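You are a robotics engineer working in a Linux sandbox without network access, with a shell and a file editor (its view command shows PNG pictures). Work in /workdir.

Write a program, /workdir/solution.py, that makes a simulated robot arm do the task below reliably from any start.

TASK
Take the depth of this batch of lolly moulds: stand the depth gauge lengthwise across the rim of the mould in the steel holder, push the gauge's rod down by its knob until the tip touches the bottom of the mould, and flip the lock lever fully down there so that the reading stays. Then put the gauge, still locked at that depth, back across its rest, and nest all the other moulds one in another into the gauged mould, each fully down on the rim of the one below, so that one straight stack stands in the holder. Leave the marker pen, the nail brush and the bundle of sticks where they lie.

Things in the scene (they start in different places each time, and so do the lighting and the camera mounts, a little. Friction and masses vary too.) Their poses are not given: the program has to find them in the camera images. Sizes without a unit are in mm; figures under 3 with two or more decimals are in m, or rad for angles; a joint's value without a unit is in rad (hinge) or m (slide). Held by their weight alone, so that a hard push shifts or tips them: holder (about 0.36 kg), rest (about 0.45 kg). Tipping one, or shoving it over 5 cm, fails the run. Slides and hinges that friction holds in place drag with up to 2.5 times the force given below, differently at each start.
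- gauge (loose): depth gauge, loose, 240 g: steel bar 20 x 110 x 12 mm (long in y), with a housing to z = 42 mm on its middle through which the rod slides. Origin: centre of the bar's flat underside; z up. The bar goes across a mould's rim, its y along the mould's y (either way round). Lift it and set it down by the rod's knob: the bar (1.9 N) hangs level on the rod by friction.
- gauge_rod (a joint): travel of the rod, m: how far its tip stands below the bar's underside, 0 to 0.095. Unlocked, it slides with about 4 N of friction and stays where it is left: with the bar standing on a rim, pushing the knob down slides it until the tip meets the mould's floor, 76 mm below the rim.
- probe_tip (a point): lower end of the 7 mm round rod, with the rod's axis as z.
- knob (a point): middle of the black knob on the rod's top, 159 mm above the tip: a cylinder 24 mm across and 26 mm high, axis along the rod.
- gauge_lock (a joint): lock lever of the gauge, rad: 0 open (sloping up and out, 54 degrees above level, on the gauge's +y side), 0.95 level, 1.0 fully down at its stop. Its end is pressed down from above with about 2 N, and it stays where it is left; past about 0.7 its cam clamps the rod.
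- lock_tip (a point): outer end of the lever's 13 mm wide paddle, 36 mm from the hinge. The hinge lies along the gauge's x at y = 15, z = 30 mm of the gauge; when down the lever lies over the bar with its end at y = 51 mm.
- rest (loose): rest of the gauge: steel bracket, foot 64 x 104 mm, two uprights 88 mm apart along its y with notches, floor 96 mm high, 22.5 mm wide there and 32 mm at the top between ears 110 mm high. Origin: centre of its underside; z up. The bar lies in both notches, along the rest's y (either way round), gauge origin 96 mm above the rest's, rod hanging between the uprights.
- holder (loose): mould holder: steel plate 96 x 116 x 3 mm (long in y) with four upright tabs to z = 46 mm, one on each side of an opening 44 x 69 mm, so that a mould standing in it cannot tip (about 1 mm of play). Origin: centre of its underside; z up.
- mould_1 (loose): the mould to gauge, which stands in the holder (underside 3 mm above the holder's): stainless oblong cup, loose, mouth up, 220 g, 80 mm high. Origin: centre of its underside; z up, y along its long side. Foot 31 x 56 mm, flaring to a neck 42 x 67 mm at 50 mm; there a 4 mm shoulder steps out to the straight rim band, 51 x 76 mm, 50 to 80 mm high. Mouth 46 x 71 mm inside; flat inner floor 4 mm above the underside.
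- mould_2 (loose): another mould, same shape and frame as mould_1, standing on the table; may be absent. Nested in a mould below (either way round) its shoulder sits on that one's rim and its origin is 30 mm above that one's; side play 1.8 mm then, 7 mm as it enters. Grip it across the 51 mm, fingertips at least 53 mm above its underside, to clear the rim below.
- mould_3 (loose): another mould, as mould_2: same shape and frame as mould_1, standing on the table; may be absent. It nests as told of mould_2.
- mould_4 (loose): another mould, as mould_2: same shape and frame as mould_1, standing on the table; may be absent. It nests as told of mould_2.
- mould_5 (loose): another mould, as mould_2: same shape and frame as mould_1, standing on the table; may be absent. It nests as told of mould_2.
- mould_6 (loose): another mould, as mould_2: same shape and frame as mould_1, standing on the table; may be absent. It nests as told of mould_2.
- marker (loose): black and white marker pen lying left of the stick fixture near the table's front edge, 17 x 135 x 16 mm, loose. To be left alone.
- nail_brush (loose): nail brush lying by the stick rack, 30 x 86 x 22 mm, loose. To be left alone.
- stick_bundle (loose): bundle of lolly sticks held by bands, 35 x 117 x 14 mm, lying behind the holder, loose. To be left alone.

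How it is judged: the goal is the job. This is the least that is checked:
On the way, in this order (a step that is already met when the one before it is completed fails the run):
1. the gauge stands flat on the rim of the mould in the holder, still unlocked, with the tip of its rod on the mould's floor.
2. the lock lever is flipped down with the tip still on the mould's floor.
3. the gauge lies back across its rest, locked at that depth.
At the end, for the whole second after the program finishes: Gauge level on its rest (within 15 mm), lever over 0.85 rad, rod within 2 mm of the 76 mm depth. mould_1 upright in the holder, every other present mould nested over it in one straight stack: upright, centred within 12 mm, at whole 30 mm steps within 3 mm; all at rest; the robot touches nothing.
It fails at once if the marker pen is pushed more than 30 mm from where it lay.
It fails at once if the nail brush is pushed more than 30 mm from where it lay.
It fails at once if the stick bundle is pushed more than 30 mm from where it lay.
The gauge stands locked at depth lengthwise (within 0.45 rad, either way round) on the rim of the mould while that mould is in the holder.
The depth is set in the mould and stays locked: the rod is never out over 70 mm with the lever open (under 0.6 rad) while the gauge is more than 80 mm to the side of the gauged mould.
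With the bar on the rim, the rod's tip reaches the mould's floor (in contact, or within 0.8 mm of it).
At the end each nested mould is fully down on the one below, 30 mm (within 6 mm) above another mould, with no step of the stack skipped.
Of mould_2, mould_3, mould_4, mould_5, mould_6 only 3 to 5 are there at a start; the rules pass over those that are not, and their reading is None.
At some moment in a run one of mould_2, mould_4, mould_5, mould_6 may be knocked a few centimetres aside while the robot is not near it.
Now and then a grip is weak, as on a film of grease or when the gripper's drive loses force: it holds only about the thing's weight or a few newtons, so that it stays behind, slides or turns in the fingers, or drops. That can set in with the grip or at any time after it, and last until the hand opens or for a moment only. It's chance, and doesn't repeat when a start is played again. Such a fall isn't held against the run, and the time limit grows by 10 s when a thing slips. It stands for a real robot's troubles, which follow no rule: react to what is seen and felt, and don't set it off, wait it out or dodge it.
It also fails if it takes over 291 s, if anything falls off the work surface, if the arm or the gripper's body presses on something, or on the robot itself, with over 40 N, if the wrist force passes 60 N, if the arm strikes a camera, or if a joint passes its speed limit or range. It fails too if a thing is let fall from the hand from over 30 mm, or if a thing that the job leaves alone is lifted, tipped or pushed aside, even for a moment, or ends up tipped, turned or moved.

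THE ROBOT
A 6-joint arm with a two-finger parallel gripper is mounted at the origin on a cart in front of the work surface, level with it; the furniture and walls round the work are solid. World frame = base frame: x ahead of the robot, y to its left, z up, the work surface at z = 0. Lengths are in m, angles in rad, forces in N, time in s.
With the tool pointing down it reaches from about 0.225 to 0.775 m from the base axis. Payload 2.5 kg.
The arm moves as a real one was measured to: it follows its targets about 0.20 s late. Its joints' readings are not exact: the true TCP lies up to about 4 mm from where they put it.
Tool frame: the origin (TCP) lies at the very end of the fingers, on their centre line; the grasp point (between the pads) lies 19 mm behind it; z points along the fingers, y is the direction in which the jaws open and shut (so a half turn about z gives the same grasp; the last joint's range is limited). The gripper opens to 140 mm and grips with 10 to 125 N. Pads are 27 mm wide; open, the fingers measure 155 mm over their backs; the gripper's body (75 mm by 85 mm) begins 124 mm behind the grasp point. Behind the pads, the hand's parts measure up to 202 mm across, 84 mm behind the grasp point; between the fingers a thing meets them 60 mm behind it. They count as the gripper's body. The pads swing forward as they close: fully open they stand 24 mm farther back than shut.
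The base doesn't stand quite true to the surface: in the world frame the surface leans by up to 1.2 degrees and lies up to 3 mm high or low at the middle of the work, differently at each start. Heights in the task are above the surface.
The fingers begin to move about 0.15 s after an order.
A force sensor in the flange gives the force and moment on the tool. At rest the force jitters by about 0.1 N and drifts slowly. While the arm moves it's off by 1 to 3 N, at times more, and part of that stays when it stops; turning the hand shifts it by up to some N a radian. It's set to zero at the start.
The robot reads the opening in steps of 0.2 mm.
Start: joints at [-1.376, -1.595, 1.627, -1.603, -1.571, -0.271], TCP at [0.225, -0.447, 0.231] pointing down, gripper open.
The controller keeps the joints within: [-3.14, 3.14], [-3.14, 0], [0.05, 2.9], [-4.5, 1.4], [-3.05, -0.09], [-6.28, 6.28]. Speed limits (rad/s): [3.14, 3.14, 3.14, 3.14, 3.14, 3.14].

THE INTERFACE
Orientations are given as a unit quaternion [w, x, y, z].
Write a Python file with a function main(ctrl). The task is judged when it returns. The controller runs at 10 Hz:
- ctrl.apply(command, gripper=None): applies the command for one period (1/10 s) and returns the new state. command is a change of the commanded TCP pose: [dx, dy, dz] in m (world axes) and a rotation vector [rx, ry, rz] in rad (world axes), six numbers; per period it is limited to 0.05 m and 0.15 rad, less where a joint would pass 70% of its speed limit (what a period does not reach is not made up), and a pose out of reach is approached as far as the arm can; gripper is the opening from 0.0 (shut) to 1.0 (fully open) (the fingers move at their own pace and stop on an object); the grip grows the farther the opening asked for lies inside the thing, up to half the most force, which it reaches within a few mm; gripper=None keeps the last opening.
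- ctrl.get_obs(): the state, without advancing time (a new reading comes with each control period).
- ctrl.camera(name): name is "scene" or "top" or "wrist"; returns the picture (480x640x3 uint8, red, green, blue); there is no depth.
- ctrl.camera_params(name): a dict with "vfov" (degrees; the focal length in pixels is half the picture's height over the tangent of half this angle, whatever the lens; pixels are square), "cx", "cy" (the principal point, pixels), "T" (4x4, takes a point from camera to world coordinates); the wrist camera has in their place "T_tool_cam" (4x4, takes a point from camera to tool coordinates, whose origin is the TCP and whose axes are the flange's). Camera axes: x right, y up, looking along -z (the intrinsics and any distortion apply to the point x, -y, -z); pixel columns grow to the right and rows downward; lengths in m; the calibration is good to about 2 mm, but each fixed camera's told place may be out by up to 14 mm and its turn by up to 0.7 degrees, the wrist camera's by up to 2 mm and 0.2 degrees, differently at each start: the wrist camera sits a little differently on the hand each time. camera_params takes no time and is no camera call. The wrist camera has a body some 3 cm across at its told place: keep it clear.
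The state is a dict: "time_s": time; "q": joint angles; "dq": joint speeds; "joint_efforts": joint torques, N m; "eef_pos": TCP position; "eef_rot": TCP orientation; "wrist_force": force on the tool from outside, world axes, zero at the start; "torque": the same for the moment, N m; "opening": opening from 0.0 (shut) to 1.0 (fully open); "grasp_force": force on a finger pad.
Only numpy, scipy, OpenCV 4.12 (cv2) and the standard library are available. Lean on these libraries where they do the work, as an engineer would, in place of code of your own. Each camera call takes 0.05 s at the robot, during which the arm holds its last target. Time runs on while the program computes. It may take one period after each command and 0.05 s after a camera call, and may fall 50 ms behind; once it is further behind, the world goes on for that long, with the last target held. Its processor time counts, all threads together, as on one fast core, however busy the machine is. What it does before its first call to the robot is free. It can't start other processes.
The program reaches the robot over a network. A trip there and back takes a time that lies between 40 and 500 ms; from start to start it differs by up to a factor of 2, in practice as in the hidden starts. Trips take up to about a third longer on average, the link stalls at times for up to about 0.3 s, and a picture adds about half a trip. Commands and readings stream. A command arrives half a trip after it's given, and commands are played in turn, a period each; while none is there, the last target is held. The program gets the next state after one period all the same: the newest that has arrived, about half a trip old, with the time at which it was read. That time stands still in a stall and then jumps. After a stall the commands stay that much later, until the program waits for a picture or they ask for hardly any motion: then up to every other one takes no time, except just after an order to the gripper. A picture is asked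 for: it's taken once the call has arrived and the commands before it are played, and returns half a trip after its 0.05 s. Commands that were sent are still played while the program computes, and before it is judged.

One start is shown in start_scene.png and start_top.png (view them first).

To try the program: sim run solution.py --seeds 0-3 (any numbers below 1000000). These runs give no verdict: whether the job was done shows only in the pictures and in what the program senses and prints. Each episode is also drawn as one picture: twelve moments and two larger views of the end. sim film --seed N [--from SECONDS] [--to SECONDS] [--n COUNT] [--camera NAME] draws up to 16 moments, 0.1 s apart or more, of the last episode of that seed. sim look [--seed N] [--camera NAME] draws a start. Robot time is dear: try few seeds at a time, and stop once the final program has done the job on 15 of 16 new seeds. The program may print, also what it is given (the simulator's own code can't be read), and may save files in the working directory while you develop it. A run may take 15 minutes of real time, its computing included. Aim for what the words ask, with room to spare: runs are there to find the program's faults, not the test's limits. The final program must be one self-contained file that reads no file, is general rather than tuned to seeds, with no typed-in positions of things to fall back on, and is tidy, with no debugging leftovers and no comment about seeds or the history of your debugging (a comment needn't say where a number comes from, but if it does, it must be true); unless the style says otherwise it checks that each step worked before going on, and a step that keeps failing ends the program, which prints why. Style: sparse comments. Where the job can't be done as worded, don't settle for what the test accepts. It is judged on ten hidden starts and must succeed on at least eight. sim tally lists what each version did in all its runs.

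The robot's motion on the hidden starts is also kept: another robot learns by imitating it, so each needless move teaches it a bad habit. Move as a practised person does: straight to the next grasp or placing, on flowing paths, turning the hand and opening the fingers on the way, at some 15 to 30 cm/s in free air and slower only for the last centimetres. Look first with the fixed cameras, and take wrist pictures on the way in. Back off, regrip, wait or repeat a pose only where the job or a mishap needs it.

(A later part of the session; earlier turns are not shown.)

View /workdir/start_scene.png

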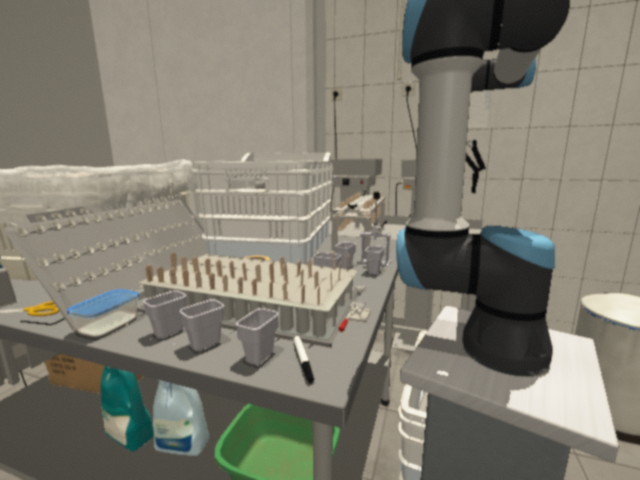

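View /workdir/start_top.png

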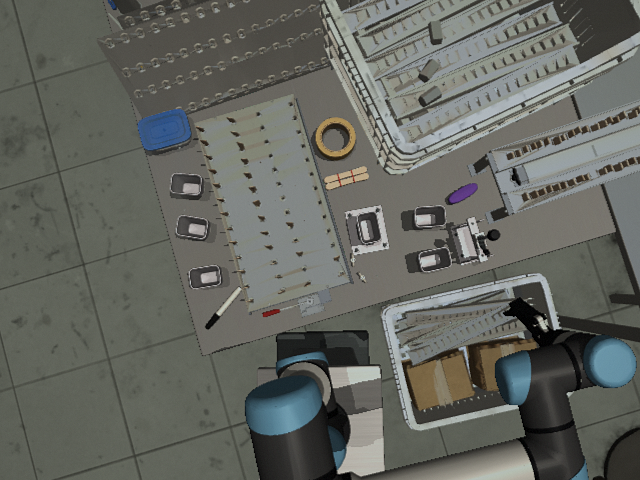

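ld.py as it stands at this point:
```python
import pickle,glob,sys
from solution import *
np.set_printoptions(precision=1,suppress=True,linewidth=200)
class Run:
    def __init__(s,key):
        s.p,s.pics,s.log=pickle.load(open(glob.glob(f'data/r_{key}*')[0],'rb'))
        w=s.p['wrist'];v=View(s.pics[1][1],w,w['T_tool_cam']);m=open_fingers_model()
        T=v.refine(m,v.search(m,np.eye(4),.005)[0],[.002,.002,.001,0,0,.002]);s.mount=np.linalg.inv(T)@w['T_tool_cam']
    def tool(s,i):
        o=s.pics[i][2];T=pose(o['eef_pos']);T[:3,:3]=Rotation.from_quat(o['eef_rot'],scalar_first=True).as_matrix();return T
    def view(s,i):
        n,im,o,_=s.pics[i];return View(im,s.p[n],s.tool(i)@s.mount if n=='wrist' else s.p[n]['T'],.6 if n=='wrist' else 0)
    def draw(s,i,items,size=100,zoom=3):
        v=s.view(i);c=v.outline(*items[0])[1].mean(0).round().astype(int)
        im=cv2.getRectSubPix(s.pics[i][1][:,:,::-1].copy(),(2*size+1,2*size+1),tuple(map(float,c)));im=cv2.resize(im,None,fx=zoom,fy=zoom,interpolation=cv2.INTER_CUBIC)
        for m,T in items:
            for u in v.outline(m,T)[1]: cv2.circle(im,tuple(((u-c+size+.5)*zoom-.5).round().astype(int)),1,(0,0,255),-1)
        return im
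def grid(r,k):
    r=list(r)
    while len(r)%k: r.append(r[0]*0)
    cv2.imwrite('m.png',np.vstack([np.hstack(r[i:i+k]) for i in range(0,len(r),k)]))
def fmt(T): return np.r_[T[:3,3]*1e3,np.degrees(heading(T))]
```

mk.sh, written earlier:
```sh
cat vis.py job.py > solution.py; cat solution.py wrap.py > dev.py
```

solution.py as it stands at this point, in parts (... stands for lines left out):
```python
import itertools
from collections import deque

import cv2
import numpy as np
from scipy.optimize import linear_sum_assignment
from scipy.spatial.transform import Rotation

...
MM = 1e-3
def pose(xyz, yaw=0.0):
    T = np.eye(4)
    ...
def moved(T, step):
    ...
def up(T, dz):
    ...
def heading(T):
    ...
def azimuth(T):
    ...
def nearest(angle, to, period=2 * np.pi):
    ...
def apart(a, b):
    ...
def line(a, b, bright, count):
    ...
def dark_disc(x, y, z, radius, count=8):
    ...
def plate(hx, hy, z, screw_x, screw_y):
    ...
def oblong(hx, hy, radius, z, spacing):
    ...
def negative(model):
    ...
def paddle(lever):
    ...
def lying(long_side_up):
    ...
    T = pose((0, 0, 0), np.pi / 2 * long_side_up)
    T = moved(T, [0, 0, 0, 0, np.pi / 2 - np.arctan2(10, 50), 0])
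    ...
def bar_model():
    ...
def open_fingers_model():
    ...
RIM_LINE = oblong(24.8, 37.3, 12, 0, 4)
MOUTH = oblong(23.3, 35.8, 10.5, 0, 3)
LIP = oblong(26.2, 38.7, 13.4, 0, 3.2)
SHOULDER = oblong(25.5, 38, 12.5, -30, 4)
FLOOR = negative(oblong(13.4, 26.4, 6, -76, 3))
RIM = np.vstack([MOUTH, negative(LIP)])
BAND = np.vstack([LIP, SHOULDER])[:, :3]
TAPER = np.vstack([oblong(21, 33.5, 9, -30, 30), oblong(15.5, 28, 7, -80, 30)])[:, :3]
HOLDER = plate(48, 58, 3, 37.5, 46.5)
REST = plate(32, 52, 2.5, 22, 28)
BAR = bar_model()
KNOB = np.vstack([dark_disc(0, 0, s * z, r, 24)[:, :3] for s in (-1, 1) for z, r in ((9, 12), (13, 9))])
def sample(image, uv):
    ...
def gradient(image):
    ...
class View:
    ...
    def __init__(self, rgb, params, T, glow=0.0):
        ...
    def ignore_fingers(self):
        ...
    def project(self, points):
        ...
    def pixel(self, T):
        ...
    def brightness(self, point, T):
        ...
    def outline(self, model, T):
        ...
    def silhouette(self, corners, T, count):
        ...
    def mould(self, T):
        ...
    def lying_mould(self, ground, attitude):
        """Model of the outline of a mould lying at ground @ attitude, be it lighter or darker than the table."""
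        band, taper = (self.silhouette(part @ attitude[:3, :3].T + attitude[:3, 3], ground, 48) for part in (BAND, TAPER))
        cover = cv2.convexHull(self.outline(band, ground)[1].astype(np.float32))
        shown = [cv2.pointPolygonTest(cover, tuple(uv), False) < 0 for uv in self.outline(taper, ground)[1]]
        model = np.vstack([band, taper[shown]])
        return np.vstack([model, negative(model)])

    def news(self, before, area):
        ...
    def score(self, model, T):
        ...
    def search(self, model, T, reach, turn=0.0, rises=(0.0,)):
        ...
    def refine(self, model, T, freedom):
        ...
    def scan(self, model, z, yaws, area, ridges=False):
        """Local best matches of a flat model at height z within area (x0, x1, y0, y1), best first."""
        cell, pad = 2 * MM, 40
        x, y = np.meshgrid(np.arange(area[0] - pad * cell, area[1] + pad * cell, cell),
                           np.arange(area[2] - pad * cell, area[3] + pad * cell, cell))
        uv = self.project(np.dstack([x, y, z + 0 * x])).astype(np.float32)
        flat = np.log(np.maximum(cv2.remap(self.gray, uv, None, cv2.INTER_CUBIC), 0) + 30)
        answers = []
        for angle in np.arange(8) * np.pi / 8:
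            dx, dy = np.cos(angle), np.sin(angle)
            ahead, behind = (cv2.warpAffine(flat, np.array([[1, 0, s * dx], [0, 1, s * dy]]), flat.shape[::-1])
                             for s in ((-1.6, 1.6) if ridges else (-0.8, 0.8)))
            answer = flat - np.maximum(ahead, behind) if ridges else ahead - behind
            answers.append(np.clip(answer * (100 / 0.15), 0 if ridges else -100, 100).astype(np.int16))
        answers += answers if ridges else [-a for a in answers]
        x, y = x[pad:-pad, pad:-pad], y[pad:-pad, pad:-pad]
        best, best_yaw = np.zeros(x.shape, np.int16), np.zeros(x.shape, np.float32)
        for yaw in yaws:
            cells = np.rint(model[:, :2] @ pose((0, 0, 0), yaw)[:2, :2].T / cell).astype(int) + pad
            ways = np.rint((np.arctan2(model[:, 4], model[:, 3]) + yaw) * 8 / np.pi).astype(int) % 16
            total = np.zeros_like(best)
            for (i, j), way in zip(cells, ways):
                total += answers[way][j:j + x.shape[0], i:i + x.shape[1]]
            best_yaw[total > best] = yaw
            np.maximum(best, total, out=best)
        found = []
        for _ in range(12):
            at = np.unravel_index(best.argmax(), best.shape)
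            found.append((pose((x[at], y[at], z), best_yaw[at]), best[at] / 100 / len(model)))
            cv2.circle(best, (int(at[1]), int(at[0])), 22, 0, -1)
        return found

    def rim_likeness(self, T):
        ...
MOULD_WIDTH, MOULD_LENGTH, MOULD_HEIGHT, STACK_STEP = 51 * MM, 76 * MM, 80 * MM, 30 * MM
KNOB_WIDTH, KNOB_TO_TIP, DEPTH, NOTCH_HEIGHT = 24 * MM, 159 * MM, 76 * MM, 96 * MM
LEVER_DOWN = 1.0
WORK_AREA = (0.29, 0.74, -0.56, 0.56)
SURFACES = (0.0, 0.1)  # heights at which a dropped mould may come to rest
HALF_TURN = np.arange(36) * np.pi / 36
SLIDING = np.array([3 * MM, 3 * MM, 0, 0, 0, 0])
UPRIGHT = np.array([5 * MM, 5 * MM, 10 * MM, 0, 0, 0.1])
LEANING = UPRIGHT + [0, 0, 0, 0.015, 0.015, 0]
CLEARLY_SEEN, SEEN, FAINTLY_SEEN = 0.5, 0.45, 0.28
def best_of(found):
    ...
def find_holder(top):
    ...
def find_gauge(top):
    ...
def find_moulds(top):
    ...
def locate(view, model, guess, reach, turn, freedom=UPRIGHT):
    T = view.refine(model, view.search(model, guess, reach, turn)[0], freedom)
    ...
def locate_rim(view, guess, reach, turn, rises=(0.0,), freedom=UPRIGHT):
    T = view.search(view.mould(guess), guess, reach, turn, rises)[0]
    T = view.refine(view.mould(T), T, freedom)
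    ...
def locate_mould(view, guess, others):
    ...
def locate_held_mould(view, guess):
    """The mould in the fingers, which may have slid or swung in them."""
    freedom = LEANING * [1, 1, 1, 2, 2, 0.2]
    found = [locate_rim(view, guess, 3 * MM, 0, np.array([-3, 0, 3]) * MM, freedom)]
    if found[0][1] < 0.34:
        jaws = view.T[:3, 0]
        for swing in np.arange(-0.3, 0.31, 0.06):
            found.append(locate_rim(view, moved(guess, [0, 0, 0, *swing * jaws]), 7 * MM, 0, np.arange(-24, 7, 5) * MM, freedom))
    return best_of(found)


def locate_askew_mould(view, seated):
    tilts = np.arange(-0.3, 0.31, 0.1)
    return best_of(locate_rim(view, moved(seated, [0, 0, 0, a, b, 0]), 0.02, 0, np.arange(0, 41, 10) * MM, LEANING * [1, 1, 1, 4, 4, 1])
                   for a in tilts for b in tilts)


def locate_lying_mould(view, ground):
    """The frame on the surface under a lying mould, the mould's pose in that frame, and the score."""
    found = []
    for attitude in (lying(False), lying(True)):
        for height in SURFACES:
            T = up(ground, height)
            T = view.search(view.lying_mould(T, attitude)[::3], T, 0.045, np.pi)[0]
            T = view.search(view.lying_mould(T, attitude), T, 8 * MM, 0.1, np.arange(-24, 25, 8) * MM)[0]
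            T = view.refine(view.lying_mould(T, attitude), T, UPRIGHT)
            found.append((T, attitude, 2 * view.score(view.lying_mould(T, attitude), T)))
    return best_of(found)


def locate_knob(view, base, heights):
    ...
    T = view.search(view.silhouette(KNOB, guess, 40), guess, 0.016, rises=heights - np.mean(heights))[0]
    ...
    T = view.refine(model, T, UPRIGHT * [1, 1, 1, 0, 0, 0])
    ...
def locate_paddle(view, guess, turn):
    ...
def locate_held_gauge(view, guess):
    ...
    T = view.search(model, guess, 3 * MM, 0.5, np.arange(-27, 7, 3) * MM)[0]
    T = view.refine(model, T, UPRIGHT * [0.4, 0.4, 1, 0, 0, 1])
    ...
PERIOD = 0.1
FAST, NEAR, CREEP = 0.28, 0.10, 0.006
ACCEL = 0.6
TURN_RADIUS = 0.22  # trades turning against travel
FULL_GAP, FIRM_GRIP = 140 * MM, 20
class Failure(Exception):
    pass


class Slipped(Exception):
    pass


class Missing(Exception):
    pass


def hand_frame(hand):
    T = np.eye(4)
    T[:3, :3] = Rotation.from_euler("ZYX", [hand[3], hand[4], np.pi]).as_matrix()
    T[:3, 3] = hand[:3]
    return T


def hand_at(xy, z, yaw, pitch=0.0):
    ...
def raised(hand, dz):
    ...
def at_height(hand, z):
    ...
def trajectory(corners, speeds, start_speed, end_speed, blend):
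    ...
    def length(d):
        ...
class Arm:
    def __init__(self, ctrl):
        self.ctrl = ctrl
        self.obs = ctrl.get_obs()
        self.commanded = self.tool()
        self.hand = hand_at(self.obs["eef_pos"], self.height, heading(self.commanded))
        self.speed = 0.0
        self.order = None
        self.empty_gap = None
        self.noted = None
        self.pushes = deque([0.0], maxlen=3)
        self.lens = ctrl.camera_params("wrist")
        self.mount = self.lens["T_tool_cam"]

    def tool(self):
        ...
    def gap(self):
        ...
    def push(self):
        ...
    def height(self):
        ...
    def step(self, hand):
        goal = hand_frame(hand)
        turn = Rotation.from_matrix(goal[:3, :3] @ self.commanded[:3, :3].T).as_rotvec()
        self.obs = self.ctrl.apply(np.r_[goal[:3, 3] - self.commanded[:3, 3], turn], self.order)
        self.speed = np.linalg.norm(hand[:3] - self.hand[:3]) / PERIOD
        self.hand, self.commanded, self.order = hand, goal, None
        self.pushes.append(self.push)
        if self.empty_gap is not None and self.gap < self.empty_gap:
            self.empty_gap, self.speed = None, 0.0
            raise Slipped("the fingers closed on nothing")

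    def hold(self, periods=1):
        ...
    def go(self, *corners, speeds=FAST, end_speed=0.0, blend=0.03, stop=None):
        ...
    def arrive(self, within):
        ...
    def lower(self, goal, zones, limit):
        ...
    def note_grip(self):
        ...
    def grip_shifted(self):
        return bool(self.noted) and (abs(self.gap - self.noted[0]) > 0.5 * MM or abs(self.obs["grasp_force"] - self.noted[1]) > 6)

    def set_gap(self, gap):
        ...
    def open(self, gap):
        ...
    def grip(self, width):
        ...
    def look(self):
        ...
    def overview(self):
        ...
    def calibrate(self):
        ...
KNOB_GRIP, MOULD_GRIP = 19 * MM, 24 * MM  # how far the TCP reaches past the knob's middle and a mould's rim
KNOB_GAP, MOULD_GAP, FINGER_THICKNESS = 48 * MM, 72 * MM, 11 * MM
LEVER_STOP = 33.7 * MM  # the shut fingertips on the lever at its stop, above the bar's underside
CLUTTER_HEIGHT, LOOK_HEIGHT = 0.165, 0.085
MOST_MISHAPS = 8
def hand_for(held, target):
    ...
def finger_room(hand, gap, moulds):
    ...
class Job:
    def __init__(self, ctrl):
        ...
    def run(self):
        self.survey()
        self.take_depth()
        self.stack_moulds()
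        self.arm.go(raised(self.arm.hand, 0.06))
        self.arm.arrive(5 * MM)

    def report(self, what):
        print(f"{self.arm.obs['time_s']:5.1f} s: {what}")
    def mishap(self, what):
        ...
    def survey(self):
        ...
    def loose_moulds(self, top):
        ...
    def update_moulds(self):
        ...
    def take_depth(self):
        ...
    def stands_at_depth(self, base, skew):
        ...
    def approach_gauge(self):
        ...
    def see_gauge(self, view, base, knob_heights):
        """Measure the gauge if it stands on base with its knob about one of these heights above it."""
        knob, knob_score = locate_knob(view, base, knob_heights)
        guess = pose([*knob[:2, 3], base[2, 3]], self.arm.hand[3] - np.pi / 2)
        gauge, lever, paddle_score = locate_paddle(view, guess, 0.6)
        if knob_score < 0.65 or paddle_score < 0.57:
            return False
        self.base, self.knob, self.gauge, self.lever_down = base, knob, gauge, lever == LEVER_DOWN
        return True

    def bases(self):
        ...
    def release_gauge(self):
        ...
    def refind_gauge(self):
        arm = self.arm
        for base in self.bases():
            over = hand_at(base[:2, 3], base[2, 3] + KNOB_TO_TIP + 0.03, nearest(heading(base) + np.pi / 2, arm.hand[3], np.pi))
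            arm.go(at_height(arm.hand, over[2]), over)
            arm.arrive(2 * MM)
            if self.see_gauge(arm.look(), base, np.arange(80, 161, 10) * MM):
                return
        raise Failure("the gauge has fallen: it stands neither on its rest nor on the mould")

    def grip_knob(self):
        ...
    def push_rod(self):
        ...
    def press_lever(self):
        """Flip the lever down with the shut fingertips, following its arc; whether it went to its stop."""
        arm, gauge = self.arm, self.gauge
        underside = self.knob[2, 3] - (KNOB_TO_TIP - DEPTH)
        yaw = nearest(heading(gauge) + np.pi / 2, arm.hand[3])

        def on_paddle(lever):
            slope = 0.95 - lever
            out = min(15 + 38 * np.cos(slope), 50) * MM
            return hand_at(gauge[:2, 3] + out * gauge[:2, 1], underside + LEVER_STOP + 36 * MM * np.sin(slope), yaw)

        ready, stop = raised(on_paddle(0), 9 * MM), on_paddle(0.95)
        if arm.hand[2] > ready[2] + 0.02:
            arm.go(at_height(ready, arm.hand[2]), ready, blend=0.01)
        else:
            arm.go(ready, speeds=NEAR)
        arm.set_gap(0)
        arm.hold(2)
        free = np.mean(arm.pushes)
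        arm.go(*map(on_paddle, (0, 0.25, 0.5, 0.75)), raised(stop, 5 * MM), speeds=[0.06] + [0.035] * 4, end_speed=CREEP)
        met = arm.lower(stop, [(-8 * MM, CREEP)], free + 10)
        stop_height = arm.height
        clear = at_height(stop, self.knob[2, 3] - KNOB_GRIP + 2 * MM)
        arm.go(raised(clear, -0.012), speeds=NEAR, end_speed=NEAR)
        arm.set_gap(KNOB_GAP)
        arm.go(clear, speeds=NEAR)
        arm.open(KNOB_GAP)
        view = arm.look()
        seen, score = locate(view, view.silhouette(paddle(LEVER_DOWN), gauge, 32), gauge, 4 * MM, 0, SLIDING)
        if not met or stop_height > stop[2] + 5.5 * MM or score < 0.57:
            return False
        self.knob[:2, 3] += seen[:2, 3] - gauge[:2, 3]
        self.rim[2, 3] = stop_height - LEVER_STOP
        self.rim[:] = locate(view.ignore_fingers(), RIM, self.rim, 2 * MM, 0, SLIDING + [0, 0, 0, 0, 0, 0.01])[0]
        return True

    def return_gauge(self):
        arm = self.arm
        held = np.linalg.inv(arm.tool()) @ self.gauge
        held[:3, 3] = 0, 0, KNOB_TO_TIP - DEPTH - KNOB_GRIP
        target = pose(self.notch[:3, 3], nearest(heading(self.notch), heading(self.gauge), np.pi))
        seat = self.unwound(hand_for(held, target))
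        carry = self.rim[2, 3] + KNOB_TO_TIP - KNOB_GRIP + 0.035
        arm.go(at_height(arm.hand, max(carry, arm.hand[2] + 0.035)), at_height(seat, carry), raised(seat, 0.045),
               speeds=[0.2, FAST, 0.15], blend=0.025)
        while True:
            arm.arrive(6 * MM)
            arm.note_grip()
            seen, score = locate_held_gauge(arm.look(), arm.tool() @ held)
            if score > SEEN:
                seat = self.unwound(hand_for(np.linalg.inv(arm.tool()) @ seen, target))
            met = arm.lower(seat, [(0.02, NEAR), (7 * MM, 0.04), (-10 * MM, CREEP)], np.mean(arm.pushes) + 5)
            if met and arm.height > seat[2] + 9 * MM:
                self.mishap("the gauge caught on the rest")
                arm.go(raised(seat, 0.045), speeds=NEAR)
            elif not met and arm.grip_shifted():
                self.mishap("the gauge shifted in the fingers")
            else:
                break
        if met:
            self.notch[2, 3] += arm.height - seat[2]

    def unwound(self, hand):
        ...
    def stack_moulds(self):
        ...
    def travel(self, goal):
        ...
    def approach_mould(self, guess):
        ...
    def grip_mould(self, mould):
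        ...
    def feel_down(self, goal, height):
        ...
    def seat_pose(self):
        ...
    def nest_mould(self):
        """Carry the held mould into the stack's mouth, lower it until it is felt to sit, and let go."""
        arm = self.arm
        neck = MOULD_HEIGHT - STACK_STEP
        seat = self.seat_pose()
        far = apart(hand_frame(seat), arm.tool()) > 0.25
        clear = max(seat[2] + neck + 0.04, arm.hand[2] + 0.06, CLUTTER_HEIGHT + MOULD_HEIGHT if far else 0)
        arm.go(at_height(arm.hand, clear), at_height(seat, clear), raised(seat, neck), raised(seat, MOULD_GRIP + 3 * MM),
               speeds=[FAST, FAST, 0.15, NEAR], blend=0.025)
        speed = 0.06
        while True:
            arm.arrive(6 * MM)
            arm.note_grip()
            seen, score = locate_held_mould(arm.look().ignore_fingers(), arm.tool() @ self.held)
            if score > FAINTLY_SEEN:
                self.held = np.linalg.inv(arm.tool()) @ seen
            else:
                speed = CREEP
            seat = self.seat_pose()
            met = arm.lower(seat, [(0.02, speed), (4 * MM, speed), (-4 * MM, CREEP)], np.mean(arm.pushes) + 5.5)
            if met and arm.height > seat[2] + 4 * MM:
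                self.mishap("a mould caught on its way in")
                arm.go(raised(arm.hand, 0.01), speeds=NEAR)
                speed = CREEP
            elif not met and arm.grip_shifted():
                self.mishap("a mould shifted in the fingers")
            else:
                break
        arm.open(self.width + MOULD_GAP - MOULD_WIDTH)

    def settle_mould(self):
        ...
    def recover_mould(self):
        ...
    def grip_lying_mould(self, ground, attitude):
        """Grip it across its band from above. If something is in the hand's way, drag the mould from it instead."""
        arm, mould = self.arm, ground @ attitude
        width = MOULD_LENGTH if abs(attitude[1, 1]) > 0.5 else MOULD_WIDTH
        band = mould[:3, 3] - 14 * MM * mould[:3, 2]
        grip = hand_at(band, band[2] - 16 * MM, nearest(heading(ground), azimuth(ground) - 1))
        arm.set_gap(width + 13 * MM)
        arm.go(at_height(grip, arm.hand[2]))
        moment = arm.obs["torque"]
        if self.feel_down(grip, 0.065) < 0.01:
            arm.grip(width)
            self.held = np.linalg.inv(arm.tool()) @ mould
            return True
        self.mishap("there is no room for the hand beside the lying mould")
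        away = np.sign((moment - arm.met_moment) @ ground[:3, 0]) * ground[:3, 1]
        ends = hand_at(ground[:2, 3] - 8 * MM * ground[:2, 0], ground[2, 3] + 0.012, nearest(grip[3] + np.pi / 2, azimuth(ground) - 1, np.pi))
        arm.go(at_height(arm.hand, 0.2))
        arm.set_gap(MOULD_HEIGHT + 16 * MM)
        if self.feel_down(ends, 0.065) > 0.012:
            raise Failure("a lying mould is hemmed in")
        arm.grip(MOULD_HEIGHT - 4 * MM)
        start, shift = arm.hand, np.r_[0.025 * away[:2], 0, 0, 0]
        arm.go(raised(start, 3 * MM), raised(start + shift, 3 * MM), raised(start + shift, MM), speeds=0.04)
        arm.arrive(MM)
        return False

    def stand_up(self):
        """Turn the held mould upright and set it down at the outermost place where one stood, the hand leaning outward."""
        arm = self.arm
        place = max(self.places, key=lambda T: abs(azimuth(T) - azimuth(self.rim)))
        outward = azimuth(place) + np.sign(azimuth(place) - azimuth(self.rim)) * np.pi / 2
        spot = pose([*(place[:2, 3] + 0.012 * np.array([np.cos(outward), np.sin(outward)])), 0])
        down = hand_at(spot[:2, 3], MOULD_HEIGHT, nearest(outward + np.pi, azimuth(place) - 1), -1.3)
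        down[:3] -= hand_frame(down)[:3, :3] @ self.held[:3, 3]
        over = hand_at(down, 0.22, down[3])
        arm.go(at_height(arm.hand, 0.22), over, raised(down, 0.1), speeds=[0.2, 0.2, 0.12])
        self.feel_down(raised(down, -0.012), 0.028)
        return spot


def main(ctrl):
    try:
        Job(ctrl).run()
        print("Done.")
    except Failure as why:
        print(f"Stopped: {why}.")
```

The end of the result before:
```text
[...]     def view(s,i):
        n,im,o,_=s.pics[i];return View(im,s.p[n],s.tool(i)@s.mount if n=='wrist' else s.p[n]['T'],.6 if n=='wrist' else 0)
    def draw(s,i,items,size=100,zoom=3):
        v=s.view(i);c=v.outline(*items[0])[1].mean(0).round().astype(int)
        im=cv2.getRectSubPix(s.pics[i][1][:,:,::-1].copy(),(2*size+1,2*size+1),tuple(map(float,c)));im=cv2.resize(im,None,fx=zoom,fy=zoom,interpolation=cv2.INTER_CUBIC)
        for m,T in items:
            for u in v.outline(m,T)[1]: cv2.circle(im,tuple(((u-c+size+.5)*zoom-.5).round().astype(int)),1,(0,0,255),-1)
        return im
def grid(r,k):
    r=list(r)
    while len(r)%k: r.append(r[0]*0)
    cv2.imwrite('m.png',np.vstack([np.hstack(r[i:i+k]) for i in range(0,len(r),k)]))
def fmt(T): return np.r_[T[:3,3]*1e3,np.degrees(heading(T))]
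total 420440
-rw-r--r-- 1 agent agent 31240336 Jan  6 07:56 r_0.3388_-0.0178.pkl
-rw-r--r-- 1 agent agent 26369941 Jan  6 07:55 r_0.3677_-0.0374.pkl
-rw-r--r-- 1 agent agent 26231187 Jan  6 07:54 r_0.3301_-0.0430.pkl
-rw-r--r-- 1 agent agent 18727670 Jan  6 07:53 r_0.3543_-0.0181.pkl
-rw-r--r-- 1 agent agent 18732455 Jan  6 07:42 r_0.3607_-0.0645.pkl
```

```bash
cd /workdir && cat > mk_chk.py <<'E'
from ld import *
r=[]
for key in sys.argv[1:]:
    R=Run(key); tops=[p for p in R.pics if p[0]=='top']
    print(key,len(tops),R.log[-1][2]['time_s'])
    for p in (tops[0],tops[-2],tops[-1]):
        r.append(cv2.resize(p[1][240:380,150:290,::-1],None,fx=3,fy=3,interpolation=cv2.INTER_CUBIC))
    d=cv2.absdiff(r[-3],r[-1]); r.append(d*2)
grid(r,4)
E
python3 mk_chk.py 0.3388 0.3677 0.3301
```

View /workdir/m.png

```text
0.3388 8 144.9833
0.3677 7 100.2833
0.3301 7 74.5417
```

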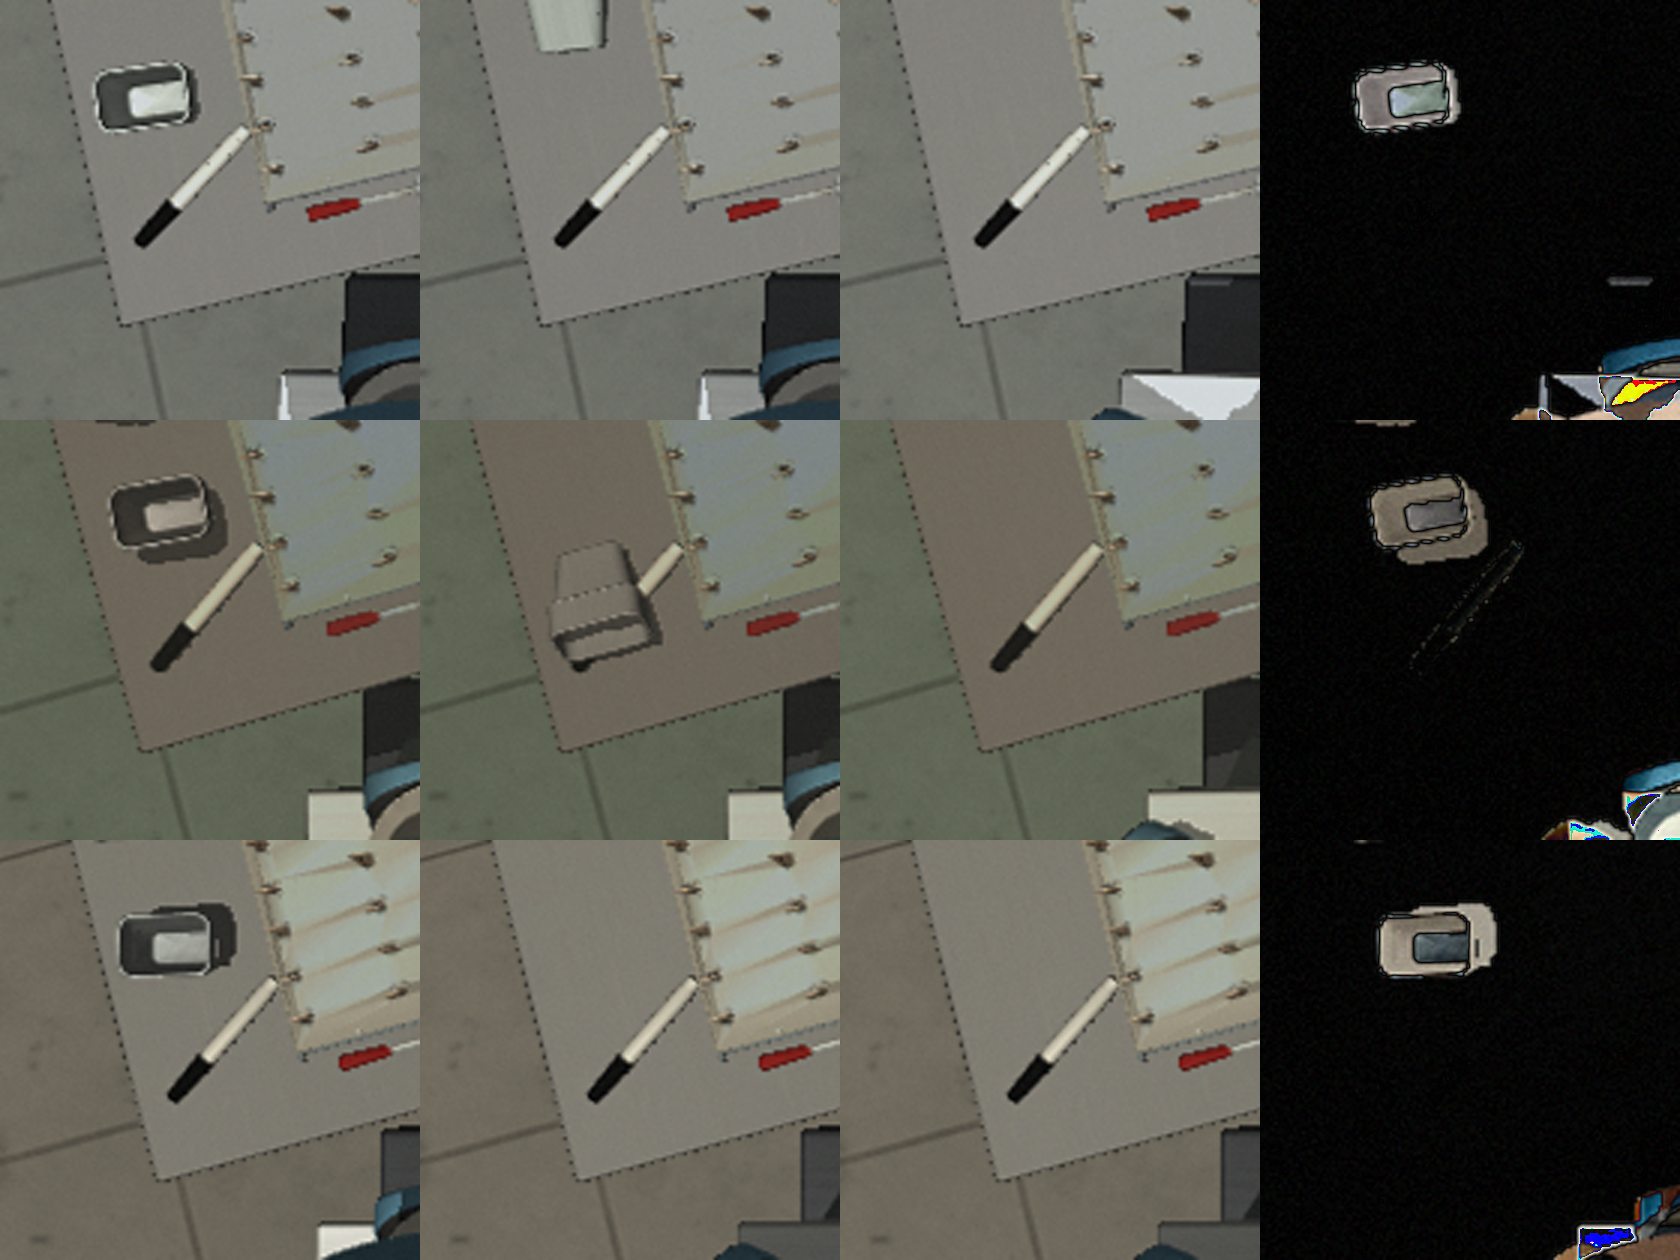

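```bash
cd /workdir && python3 - <<'E'
def sub(f, pairs):
    s=open(f).read()
    for a,b in pairs:
        assert s.count(a)==1,(a,s.count(a))
        s=s.replace(a,b)
    open(f,'w').write(s)
sub('vis.py',[
("import itertools\n", '"""Gauge the depth of the mould in the holder, put the gauge back, and nest the other moulds into it."""\nimport itertools\n'),
("""        band, taper = (self.silhouette(part @ attitude[:3, :3].T + attitude[:3, 3], ground, 48) for part in (BAND, TAPER))
""","""        parts = (part @ attitude[:3, :3].T + attitude[:3, 3] for part in (BAND, TAPER))
        band, taper = (self.silhouette(part, ground, 48) for part in parts)
"""),
])
sub('job.py',[
("""            found.append(locate_rim(view, moved(guess, [0, 0, 0, *swing * jaws]), 7 * MM, 0, np.arange(-24, 7, 5) * MM, freedom))
""","""            swung = moved(guess, [0, 0, 0, *swing * jaws])
            found.append(locate_rim(view, swung, 7 * MM, 0, np.arange(-24, 7, 5) * MM, freedom))
"""),
("""    tilts = np.arange(-0.3, 0.31, 0.1)
    return best_of(locate_rim(view, moved(seated, [0, 0, 0, a, b, 0]), 0.02, 0, np.arange(0, 41, 10) * MM, LEANING * [1, 1, 1, 4, 4, 1])
""","""    tilts, rises, freedom = np.arange(-0.3, 0.31, 0.1), np.arange(0, 41, 10) * MM, LEANING * [1, 1, 1, 4, 4, 1]
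    return best_of(locate_rim(view, moved(seated, [0, 0, 0, a, b, 0]), 0.02, 0, rises, freedom)
"""),
("""    found = []
    for lever in (0.0, 0.12, 0.25, 0.45, LEVER_DOWN):
        T, score = locate(view, view.silhouette(paddle(lever), guess, 32), guess, 0, turn, [0.5 * MM, 0.5 * MM, 0, 0, 0, 0.1])
""","""    found, freedom = [], [0.5 * MM, 0.5 * MM, 0, 0, 0, 0.1]
    for lever in (0.0, 0.12, 0.25, 0.45, LEVER_DOWN):
        T, score = locate(view, view.silhouette(paddle(lever), guess, 32), guess, 0, turn, freedom)
"""),
("""class Missing(Exception):
    pass


""",""),
("""        self.noted = None
        self.pushes""","""        self.noted = None
        self.met_moment = None
        self.peak_force = 0.0
        self.pushes"""),
("""        self.pushes.append(self.push)
""","""        self.pushes.append(self.push)
        self.peak_force = max(self.peak_force, np.linalg.norm(self.obs["wrist_force"]))
"""),
("""        return bool(self.noted) and (abs(self.gap - self.noted[0]) > 0.5 * MM or abs(self.obs["grasp_force"] - self.noted[1]) > 6)
""","""        if self.noted is None:
            return False
        gap, force = self.noted
        return abs(self.gap - gap) > 0.5 * MM or abs(self.obs["grasp_force"] - force) > 6
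"""),
("""        self.arm.arrive(5 * MM)

""","""        self.arm.arrive(5 * MM)
        self.report(f"done, with at most {self.arm.peak_force:.0f} N on the wrist")

"""),
("""        print("Done.")
""",""),
("knob_score < 0.65 or paddle_score < 0.57","knob_score < 0.57 or paddle_score < 0.57"),
("""            over = hand_at(base[:2, 3], base[2, 3] + KNOB_TO_TIP + 0.03, nearest(heading(base) + np.pi / 2, arm.hand[3], np.pi))
""","""            yaw = nearest(heading(base) + np.pi / 2, arm.hand[3], np.pi)
            over = hand_at(base[:2, 3], base[2, 3] + KNOB_TO_TIP + 0.03, yaw)
"""),
("""        ends = hand_at(ground[:2, 3] - 8 * MM * ground[:2, 0], ground[2, 3] + 0.012, nearest(grip[3] + np.pi / 2, azimuth(ground) - 1, np.pi))
""","""        yaw = nearest(grip[3] + np.pi / 2, azimuth(ground) - 1, np.pi)
        ends = hand_at(ground[:2, 3] - 8 * MM * ground[:2, 0], ground[2, 3] + 0.012, yaw)
"""),
("Turn the held mould upright and set it down at the outermost place where one stood, the hand leaning outward.","Turn the held mould upright and set it down at the outermost place where one stood."),
("(7 * MM, 0.04), (-10 * MM, CREEP)]","(7 * MM, 0.04), (-12 * MM, CREEP)]"),
])
E
sh mk.sh; awk 'length>120{print FILENAME": "FNR": "length}' solution.py; python3 -m pyflakes solution.py 2>/dev/null
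python3 - <<'E'
import re
s=open('/workdir/solution.py').read()
for n in set(re.findall(r'def (\w+)',s))|set(re.findall(r'\b[A-Z][A-Z_]{2,}\b',s))|set(re.findall(r'self\.(\w+)',s)):
    if len(re.findall(r'\b'+n+r'\b',s))<2: print('once',n)
print(len(s.splitlines()))
E
grep -n '#' solution.py
```

```text
solution.py: 865: 121
solution.py: 1017: 121
once INTER_CUBIC
once main
once TCP
once INTER_LINEAR
1142
14:# ---------------------------------------------------------------- geometry
51:# ---------------------------------------------------------------- edge models
52:# A model has a row per edge point: position (m) and the direction from dark to bright.
137:# ---------------------------------------------------------------- vision
157:        # Edge directions of nearly unit length, in light and in shadow alike.
324:# ---------------------------------------------------------------- finding things
325:# A mould's pose is that of the middle of its mouth. A score is the share of a model's edges that show.
331:SURFACES = (0.0, 0.1)  # heights at which a dropped mould may come to rest
442:# ---------------------------------------------------------------- motion
443:# A hand pose is (x, y, z, yaw, pitch); with pitch 0 the fingers point straight down.
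448:TURN_RADIUS = 0.22  # trades turning against travel
643:# ---------------------------------------------------------------- the job
645:KNOB_GRIP, MOULD_GRIP = 19 * MM, 24 * MM  # how far the TCP reaches past the knob's middle and a mould's rim
647:LEVER_STOP = 33.7 * MM  # the shut fingertips on the lever at its stop, above the bar's underside
694:    # Looking from above
723:    # The gauge
784:        # The surface leans, so the notches lie between the rest's foot and the knob.
819:        if self.base is self.notch:  # centred over the notches, so that the pads right the rod without shoving the rest
843:            margin += max(0, arm.height - landing - 2 * MM)  # the bar lands early if the knob slid in the fingers
912:    # The moulds
1067:    # Moulds that were knocked over or dropped
```

```bash
cd /workdir && sed -n '865p;1017p' solution.py && python3 - <<'E'
s=open('job.py').read()
a="""        arm.go(*map(on_paddle, (0, 0.25, 0.5, 0.75)), raised(stop, 5 * MM), speeds=[0.06] + [0.035] * 4, end_speed=CREEP)
"""
assert a in s
s=s.replace(a,"""        arc = [on_paddle(lever) for lever in (0, 0.25, 0.5, 0.75)]
        arm.go(*arc, raised(stop, 5 * MM), speeds=[0.06] + [0.035] * 4, end_speed=CREEP)
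""")
a="""        arm.go(at_height(arm.hand, clear), at_height(seat, clear), raised(seat, neck), raised(seat, MOULD_GRIP + 3 * MM),
               speeds=[FAST, FAST, 0.15, NEAR], blend=0.025)
"""
assert a in s
s=s.replace(a,"""        arm.go(at_height(arm.hand, clear), at_height(seat, clear), raised(seat, neck),
               raised(seat, MOULD_GRIP + 3 * MM), speeds=[FAST, FAST, 0.15, NEAR], blend=0.025)
""")
open('job.py','w').write(s)
E
sh mk.sh; awk 'length>120' solution.py; sim run solution.py --seeds 20-23
```

```text
        arm.go(*map(on_paddle, (0, 0.25, 0.5, 0.75)), raised(stop, 5 * MM), speeds=[0.06] + [0.035] * 4, end_speed=CREEP)
        arm.go(at_height(arm.hand, clear), at_height(seat, clear), raised(seat, neck), raised(seat, MOULD_GRIP + 3 * MM),
seed 20: ran (66.51 s, 1.18 s of it while the program computed)
  peaks (forces smoothed over 0.04 s; joint_speed as a share of its limit): {'wrist_N': 33.35, 'joint_speed': 0.47}
  printed:
      0.0 s: found the gauge, the holder and 4 loose moulds
     21.9 s: the gauge lies on its rest, locked at the mould's depth
     31.9 s: mould 1 is nested
     43.0 s: mould 2 is nested
     53.3 s: mould 3 is nested
     64.0 s: mould 4 is nested
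     65.1 s: done, with at most 33 N on the wrist
seed 21: ran (67.06 s, 1.03 s of it while the program computed)
  peaks (forces smoothed over 0.04 s; joint_speed as a share of its limit): {'wrist_N': 28.6, 'joint_speed': 0.5}
  printed:
      0.0 s: found the gauge, the holder and 4 loose moulds
     19.9 s: the gauge lies on its rest, locked at the mould's depth
     29.6 s: mould 1 is nested
     34.6 s: a mould slipped: the fingers closed on nothing
     42.1 s: mould 2 is nested
     52.8 s: mould 3 is nested
     64.5 s: mould 4 is nested
     65.7 s: done, with at most 29 N on the wrist
seed 22: ran (76.52 s, 1.22 s of it while the program computed)
  peaks (forces smoothed over 0.04 s; joint_speed as a share of its limit): {'wrist_N': 34.94, 'joint_speed': 0.48}
  printed:
      0.0 s: found the gauge, the holder and 5 loose moulds
     20.9 s: the gauge lies on its rest, locked at the mould's depth
     30.8 s: mould 1 is nested
     40.1 s: mould 2 is nested
     51.2 s: mould 3 is nested
     62.2 s: mould 4 is nested
     74.0 s: mould 5 is nested
     75.1 s: done, with at most 35 N on the wrist
seed 23: ran (68.07 s, 1.02 s of it while the program computed)
  peaks (forces smoothed over 0.04 s; joint_speed as a share of its limit): {'wrist_N': 34.62, 'joint_speed': 0.47}
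  printed:
      0.0 s: found the gauge, the holder and 4 loose moulds
     22.0 s: the gauge lies on its rest, locked at the mould's depth
     32.0 s: mould 1 is nested
     43.4 s: mould 2 is nested
     54.5 s: mould 3 is nested
     65.4 s: mould 4 is nested
     66.7 s: done, with at most 37 N on the wrist
seed 20 drawn, picture: /workdir/pics/film_42_20.png
seed 21 drawn, picture: /workdir/pics/film_42_21.png
seed 22 drawn, picture: /workdir/pics/film_42_22.png
seed 23 drawn, picture: /workdir/pics/film_42_23.png
4 run
```

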